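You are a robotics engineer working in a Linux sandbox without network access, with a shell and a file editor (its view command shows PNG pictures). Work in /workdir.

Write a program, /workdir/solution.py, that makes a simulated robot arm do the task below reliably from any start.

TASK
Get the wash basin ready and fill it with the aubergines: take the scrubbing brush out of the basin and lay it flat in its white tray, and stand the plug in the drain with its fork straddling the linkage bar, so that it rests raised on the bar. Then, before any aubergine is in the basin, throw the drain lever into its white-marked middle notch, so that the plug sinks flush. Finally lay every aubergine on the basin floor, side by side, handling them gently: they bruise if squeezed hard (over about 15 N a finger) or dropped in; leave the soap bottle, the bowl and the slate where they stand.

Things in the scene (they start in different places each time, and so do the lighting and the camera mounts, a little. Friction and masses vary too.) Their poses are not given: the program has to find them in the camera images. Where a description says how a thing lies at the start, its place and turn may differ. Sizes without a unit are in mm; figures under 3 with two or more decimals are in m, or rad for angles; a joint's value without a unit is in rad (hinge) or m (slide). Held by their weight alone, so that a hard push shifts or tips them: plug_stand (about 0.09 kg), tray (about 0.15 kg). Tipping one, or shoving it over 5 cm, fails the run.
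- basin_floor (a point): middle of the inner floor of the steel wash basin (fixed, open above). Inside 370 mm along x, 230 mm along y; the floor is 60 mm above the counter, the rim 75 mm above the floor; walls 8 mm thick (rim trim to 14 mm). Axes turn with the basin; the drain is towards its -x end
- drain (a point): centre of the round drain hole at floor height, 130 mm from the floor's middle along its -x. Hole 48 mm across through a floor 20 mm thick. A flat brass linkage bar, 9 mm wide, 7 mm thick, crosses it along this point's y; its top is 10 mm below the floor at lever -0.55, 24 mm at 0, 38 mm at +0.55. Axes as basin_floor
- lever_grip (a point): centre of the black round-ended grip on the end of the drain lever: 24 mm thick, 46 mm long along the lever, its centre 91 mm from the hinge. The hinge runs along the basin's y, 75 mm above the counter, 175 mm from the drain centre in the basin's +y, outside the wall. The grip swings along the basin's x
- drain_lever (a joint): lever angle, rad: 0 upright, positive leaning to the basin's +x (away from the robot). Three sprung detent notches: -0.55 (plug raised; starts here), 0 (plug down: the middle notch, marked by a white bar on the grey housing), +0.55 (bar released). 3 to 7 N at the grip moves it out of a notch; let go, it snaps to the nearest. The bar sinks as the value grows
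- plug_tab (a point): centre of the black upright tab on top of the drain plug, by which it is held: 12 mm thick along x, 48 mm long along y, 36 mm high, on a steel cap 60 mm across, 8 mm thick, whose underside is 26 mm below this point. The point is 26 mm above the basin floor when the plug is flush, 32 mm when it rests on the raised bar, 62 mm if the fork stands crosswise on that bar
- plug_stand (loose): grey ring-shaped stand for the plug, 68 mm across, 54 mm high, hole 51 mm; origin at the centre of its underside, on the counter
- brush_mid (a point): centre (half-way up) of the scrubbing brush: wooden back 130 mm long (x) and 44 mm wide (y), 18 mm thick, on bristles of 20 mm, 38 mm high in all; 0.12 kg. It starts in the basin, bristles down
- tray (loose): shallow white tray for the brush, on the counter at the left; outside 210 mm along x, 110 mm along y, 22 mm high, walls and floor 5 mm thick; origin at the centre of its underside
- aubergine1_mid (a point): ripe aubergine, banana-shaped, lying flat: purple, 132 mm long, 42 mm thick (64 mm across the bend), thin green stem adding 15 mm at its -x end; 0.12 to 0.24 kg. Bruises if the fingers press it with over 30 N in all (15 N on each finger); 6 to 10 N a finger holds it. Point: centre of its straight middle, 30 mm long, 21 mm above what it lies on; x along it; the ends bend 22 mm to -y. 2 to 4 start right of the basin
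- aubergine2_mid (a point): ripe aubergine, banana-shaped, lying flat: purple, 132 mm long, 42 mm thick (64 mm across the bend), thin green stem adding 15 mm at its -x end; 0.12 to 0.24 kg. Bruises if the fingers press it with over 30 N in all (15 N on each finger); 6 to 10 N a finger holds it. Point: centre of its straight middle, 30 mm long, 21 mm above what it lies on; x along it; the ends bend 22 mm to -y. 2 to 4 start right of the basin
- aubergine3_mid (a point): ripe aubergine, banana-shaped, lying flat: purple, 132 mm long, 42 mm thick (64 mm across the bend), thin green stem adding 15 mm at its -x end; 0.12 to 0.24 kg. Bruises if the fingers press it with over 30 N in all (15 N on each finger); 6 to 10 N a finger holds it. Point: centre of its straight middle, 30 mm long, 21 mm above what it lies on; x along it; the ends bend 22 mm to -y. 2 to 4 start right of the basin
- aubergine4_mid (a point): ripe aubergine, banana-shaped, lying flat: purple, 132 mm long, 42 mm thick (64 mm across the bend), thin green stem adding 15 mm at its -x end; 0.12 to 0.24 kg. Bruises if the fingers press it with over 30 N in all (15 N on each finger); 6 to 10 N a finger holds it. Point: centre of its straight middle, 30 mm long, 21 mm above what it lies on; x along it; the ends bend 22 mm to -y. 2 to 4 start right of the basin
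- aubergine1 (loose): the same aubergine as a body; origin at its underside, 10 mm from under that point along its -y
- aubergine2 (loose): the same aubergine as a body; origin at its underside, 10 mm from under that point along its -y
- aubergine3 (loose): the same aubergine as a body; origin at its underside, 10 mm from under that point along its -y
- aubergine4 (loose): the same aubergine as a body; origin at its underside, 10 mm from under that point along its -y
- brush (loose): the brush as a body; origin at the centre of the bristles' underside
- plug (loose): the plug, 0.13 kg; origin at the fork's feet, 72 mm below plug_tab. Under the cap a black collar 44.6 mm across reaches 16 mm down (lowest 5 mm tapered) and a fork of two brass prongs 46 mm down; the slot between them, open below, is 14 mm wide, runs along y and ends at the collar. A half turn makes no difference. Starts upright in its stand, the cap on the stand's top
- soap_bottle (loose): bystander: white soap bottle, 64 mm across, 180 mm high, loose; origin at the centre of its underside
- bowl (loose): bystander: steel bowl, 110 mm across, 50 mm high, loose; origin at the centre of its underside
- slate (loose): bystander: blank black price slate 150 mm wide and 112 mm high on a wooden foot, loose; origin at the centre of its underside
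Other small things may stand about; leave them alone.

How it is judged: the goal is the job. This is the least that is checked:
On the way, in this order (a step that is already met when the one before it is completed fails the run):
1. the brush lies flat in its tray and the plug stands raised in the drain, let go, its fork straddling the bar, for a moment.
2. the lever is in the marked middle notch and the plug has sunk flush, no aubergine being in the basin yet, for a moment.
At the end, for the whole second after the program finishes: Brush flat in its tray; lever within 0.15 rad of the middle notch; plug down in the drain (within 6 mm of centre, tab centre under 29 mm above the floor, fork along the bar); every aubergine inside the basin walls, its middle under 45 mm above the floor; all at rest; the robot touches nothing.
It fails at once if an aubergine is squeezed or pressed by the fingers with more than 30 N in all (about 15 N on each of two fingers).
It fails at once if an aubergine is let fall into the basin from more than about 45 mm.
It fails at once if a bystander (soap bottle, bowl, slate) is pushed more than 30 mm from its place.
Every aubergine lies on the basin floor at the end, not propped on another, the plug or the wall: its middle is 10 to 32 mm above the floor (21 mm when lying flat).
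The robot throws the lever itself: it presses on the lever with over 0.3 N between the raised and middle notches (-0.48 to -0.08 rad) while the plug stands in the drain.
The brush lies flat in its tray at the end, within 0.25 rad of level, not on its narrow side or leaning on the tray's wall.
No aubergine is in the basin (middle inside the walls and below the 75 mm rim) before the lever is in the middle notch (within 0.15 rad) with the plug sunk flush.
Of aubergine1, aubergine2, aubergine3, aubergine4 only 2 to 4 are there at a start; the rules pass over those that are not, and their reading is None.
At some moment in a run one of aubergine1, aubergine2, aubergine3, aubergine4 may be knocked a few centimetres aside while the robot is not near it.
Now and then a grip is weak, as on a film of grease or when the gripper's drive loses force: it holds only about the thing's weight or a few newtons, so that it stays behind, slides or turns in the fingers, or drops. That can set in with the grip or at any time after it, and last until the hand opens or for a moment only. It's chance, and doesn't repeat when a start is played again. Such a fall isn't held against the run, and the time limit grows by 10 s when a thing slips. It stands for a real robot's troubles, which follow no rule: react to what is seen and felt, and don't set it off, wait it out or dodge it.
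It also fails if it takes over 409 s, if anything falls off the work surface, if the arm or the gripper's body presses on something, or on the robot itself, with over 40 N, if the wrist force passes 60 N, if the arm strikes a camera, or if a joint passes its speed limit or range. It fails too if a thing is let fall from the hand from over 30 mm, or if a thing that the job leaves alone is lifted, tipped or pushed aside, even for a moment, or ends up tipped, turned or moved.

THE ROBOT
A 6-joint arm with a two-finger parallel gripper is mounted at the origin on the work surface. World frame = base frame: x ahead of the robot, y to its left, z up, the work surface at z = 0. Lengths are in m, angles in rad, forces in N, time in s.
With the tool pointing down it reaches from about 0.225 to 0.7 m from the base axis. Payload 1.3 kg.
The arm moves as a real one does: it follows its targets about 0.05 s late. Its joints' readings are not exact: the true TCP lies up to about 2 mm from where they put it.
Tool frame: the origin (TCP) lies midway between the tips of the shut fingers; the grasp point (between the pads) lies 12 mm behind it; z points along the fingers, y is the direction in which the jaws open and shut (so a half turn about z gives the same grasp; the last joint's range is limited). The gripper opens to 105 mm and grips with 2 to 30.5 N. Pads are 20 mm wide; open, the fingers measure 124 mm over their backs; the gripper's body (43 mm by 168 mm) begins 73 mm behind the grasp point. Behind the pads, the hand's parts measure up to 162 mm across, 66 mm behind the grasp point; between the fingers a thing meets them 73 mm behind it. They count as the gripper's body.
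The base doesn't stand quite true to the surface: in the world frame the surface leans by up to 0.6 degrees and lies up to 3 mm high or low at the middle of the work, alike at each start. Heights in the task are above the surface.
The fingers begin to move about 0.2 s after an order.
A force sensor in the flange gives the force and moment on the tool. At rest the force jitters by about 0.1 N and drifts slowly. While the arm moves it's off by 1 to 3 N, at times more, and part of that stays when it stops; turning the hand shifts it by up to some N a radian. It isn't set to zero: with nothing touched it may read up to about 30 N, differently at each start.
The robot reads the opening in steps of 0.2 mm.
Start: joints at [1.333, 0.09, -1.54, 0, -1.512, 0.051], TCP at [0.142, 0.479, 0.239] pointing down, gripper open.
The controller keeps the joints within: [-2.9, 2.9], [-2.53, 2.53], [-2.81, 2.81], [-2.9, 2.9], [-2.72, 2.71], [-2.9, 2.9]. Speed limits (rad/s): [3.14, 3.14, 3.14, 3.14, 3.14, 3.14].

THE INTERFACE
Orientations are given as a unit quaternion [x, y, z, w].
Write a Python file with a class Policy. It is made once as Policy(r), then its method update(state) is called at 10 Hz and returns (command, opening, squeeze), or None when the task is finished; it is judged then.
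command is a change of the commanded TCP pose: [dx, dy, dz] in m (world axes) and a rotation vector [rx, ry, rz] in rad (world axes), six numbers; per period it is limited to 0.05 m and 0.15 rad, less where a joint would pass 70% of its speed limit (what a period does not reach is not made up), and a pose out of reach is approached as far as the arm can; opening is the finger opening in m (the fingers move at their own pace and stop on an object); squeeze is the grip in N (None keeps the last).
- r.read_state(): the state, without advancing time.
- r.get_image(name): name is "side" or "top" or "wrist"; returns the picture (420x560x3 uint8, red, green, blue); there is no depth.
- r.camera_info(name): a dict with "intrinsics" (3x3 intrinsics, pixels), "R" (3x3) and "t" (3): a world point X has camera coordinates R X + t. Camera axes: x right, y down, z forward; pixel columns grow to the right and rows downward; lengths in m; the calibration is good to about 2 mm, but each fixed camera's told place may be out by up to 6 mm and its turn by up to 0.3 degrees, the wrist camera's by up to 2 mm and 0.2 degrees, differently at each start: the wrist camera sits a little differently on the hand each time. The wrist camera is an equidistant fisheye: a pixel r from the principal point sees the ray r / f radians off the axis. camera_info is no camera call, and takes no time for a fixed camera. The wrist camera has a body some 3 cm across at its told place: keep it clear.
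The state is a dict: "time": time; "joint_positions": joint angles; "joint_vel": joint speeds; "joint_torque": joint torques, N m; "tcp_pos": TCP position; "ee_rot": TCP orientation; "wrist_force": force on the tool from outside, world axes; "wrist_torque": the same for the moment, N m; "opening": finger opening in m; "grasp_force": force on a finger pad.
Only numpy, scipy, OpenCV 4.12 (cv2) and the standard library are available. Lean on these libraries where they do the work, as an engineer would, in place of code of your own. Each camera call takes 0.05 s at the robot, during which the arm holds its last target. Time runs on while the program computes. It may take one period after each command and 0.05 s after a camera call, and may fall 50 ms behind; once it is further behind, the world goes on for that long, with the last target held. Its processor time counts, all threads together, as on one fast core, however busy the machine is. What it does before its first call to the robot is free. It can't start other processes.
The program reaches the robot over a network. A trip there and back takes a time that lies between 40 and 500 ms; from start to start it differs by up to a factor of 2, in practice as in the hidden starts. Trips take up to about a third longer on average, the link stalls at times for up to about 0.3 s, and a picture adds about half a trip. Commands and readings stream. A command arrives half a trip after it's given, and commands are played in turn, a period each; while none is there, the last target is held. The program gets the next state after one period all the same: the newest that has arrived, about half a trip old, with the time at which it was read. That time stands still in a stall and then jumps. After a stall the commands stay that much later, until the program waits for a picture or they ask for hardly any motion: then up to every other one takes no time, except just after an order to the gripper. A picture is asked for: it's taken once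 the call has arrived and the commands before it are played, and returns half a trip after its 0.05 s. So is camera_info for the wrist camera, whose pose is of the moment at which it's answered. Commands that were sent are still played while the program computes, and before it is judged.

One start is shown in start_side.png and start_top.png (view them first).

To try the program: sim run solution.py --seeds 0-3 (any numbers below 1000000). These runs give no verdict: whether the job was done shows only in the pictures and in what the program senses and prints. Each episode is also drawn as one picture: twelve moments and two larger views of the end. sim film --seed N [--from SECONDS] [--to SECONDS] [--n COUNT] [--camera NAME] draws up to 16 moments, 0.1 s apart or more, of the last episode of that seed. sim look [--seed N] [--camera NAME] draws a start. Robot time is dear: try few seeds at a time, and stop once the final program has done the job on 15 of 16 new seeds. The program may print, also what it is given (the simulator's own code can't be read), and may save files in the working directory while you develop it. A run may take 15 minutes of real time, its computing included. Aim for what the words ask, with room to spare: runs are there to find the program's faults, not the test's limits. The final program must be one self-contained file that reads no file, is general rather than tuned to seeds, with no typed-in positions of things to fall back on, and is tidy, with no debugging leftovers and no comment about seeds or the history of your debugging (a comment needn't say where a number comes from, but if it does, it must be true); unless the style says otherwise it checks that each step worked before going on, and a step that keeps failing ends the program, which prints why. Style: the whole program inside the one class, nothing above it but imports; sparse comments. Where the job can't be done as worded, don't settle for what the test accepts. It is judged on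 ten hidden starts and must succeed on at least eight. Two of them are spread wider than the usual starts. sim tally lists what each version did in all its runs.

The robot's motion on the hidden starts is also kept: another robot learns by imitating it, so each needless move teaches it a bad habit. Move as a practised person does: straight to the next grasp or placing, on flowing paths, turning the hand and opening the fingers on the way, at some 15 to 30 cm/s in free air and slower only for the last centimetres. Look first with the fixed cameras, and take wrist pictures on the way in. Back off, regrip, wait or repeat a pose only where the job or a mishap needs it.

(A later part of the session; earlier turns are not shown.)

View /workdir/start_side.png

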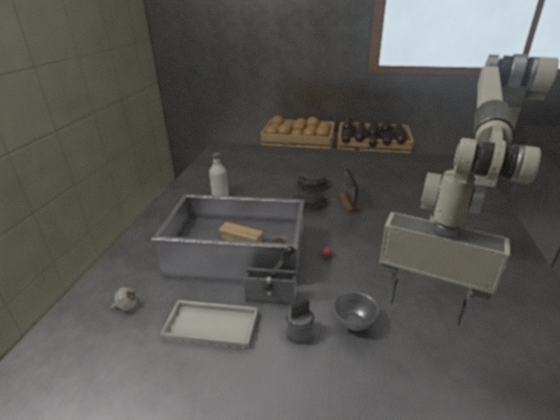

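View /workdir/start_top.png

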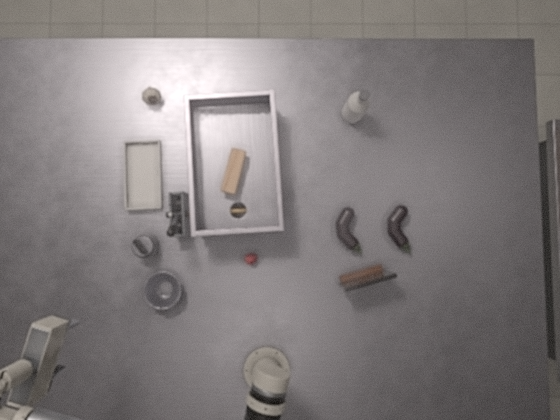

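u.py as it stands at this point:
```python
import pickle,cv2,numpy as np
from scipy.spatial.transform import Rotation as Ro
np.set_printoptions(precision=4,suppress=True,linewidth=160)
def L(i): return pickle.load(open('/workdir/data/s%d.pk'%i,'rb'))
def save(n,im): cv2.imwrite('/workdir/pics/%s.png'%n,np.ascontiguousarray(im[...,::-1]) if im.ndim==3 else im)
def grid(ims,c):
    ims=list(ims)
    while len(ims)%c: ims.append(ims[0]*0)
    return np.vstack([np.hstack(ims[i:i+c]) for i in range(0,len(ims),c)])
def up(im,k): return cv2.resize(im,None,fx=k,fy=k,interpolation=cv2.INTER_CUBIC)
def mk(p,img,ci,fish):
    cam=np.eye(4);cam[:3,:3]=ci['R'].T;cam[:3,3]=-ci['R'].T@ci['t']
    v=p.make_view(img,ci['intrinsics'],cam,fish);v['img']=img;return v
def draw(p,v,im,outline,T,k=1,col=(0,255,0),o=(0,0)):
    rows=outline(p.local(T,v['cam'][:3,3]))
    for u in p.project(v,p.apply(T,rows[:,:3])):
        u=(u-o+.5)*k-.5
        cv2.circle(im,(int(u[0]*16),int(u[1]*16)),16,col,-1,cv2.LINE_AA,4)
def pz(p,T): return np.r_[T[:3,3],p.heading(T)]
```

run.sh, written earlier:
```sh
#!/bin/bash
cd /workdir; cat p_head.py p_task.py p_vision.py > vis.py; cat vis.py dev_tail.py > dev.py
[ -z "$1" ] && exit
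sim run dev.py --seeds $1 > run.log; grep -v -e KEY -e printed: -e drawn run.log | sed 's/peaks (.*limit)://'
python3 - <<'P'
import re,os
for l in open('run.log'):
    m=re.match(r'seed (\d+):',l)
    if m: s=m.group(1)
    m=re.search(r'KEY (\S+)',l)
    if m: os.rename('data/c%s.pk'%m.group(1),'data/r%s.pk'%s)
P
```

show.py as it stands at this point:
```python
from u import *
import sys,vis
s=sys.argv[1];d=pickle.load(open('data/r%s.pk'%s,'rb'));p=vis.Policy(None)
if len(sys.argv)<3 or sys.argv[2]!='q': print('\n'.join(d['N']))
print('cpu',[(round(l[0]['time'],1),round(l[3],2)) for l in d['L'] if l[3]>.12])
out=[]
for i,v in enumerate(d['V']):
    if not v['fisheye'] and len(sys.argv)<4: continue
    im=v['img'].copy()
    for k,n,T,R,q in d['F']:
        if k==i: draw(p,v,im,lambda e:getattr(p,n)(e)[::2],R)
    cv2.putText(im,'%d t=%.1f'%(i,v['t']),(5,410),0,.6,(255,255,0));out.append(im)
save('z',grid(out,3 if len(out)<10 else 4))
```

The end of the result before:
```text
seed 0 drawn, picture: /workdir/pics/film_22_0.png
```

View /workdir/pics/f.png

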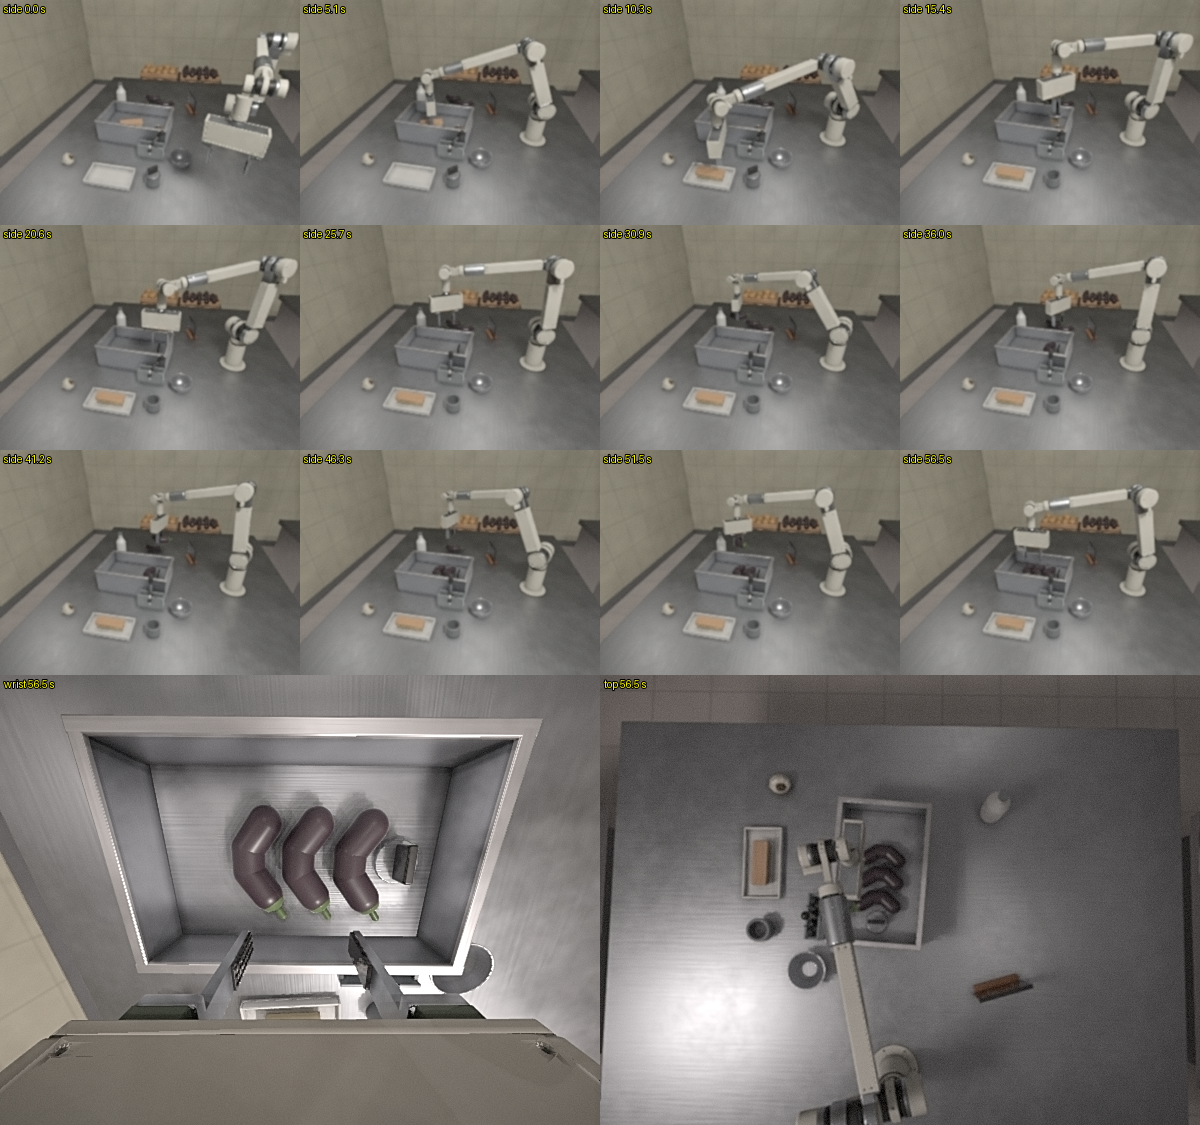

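```bash
cd /workdir; cat > pl.py <<'E'
from u import *
import sys
def plot(s,t0=0,t1=1e9):
    d=pickle.load(open('data/r%s.pk'%s,'rb'));S=[l[0] for l in d['L'] if t0<=l[0]['time']<=t1]
    t=np.array([x['time'] for x in S]);P=np.array([x['tcp_pos'] for x in S])
    F=np.array([Ro.from_quat(x['ee_rot']).inv().apply(x['wrist_force']) for x in S]);F-=np.median(F,0)
    v=np.r_[0,np.linalg.norm(np.diff(P,axis=0),axis=1)/(np.diff(t)+1e-9)]
    im=np.full((420,1800,3),255,'u1');X=(t-t[0])/(t[-1]-t[0])*1780+10
    for k in range(int(t[0]),int(t[-1])+1,2 if t[-1]-t[0]>20 else 1):
        x=int((k-t[0])/(t[-1]-t[0])*1780+10);cv2.line(im,(x,0),(x,420),(225,225,225));cv2.putText(im,str(k),(x,415),0,.35,(0,0,0))
    for y,c in [(90-F[:,0]*4,(255,0,0)),(90-F[:,1]*4,(0,160,0)),(90+F[:,2]*4,(0,0,255)),(290-P[:,2]*400,(0,0,0)),(290-v*300,(255,128,0)),(400-np.array([x['opening'] for x in S])*1000,(0,0,0)),(400-np.array([x['grasp_force'] for x in S])*4,(200,0,200))]:
        cv2.polylines(im,[np.c_[X,y].astype('i4')],False,c,1,cv2.LINE_AA)
    cv2.putText(im,'seed %s'%s,(5,15),0,.5,(0,0,0));return im
save('z2',np.vstack([plot(*map(eval,a.split(':'))) for a in sys.argv[1:]]))
E
./run.sh 1-4; python3 pl.py 0 1 2 3
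```

View /workdir/pics/z2.png

```text
seed 1: ran (70.77 s, 1.69 s of it while the program computed)
   {'wrist_N': 24.37, 'joint_speed': 0.43}
    Done.
seed 2: ran (120.08 s, 4.65 s of it while the program computed)
   {'wrist_N': 22.82, 'joint_speed': 0.4}
    46.8 s, laying an aubergine in the basin: the aubergine is not where it was expected.
    52.2 s, laying an aubergine in the basin: the aubergine is not where it was expected.
    69.4 s, laying an aubergine in the basin: the aubergine is not where it was expected.
    72.5 s, laying an aubergine in the basin: the aubergine is not where it was expected.
    75.7 s, laying an aubergine in the basin: the aubergine is not where it was expected.
    78.9 s, laying an aubergine in the basin: the aubergine is not where it was expected.
    93.1 s, laying an aubergine in the basin: an aubergine is missing.
    99.4 s, laying an aubergine in the basin: an aubergine is missing.
    105.6 s, laying an aubergine in the basin: an aubergine is missing.
    112.0 s, laying an aubergine in the basin: an aubergine is missing.
    118.2 s, laying an aubergine in the basin: an aubergine is missing.
    Stopped: laying an aubergine in the basin failed 5 times.
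seed 3: ran (24.67 s, 0.57 s of it while the program computed)
   {'wrist_N': 20.82, 'joint_speed': 0.39}
    Stopped: the plug will not go into the drain.
seed 4: ran (72.38 s, 1.84 s of it while the program computed)
   {'wrist_N': 20.49, 'joint_speed': 0.47}
    50.4 s, laying an aubergine in the basin: it slipped from the fingers.
    Done.
4 run
```

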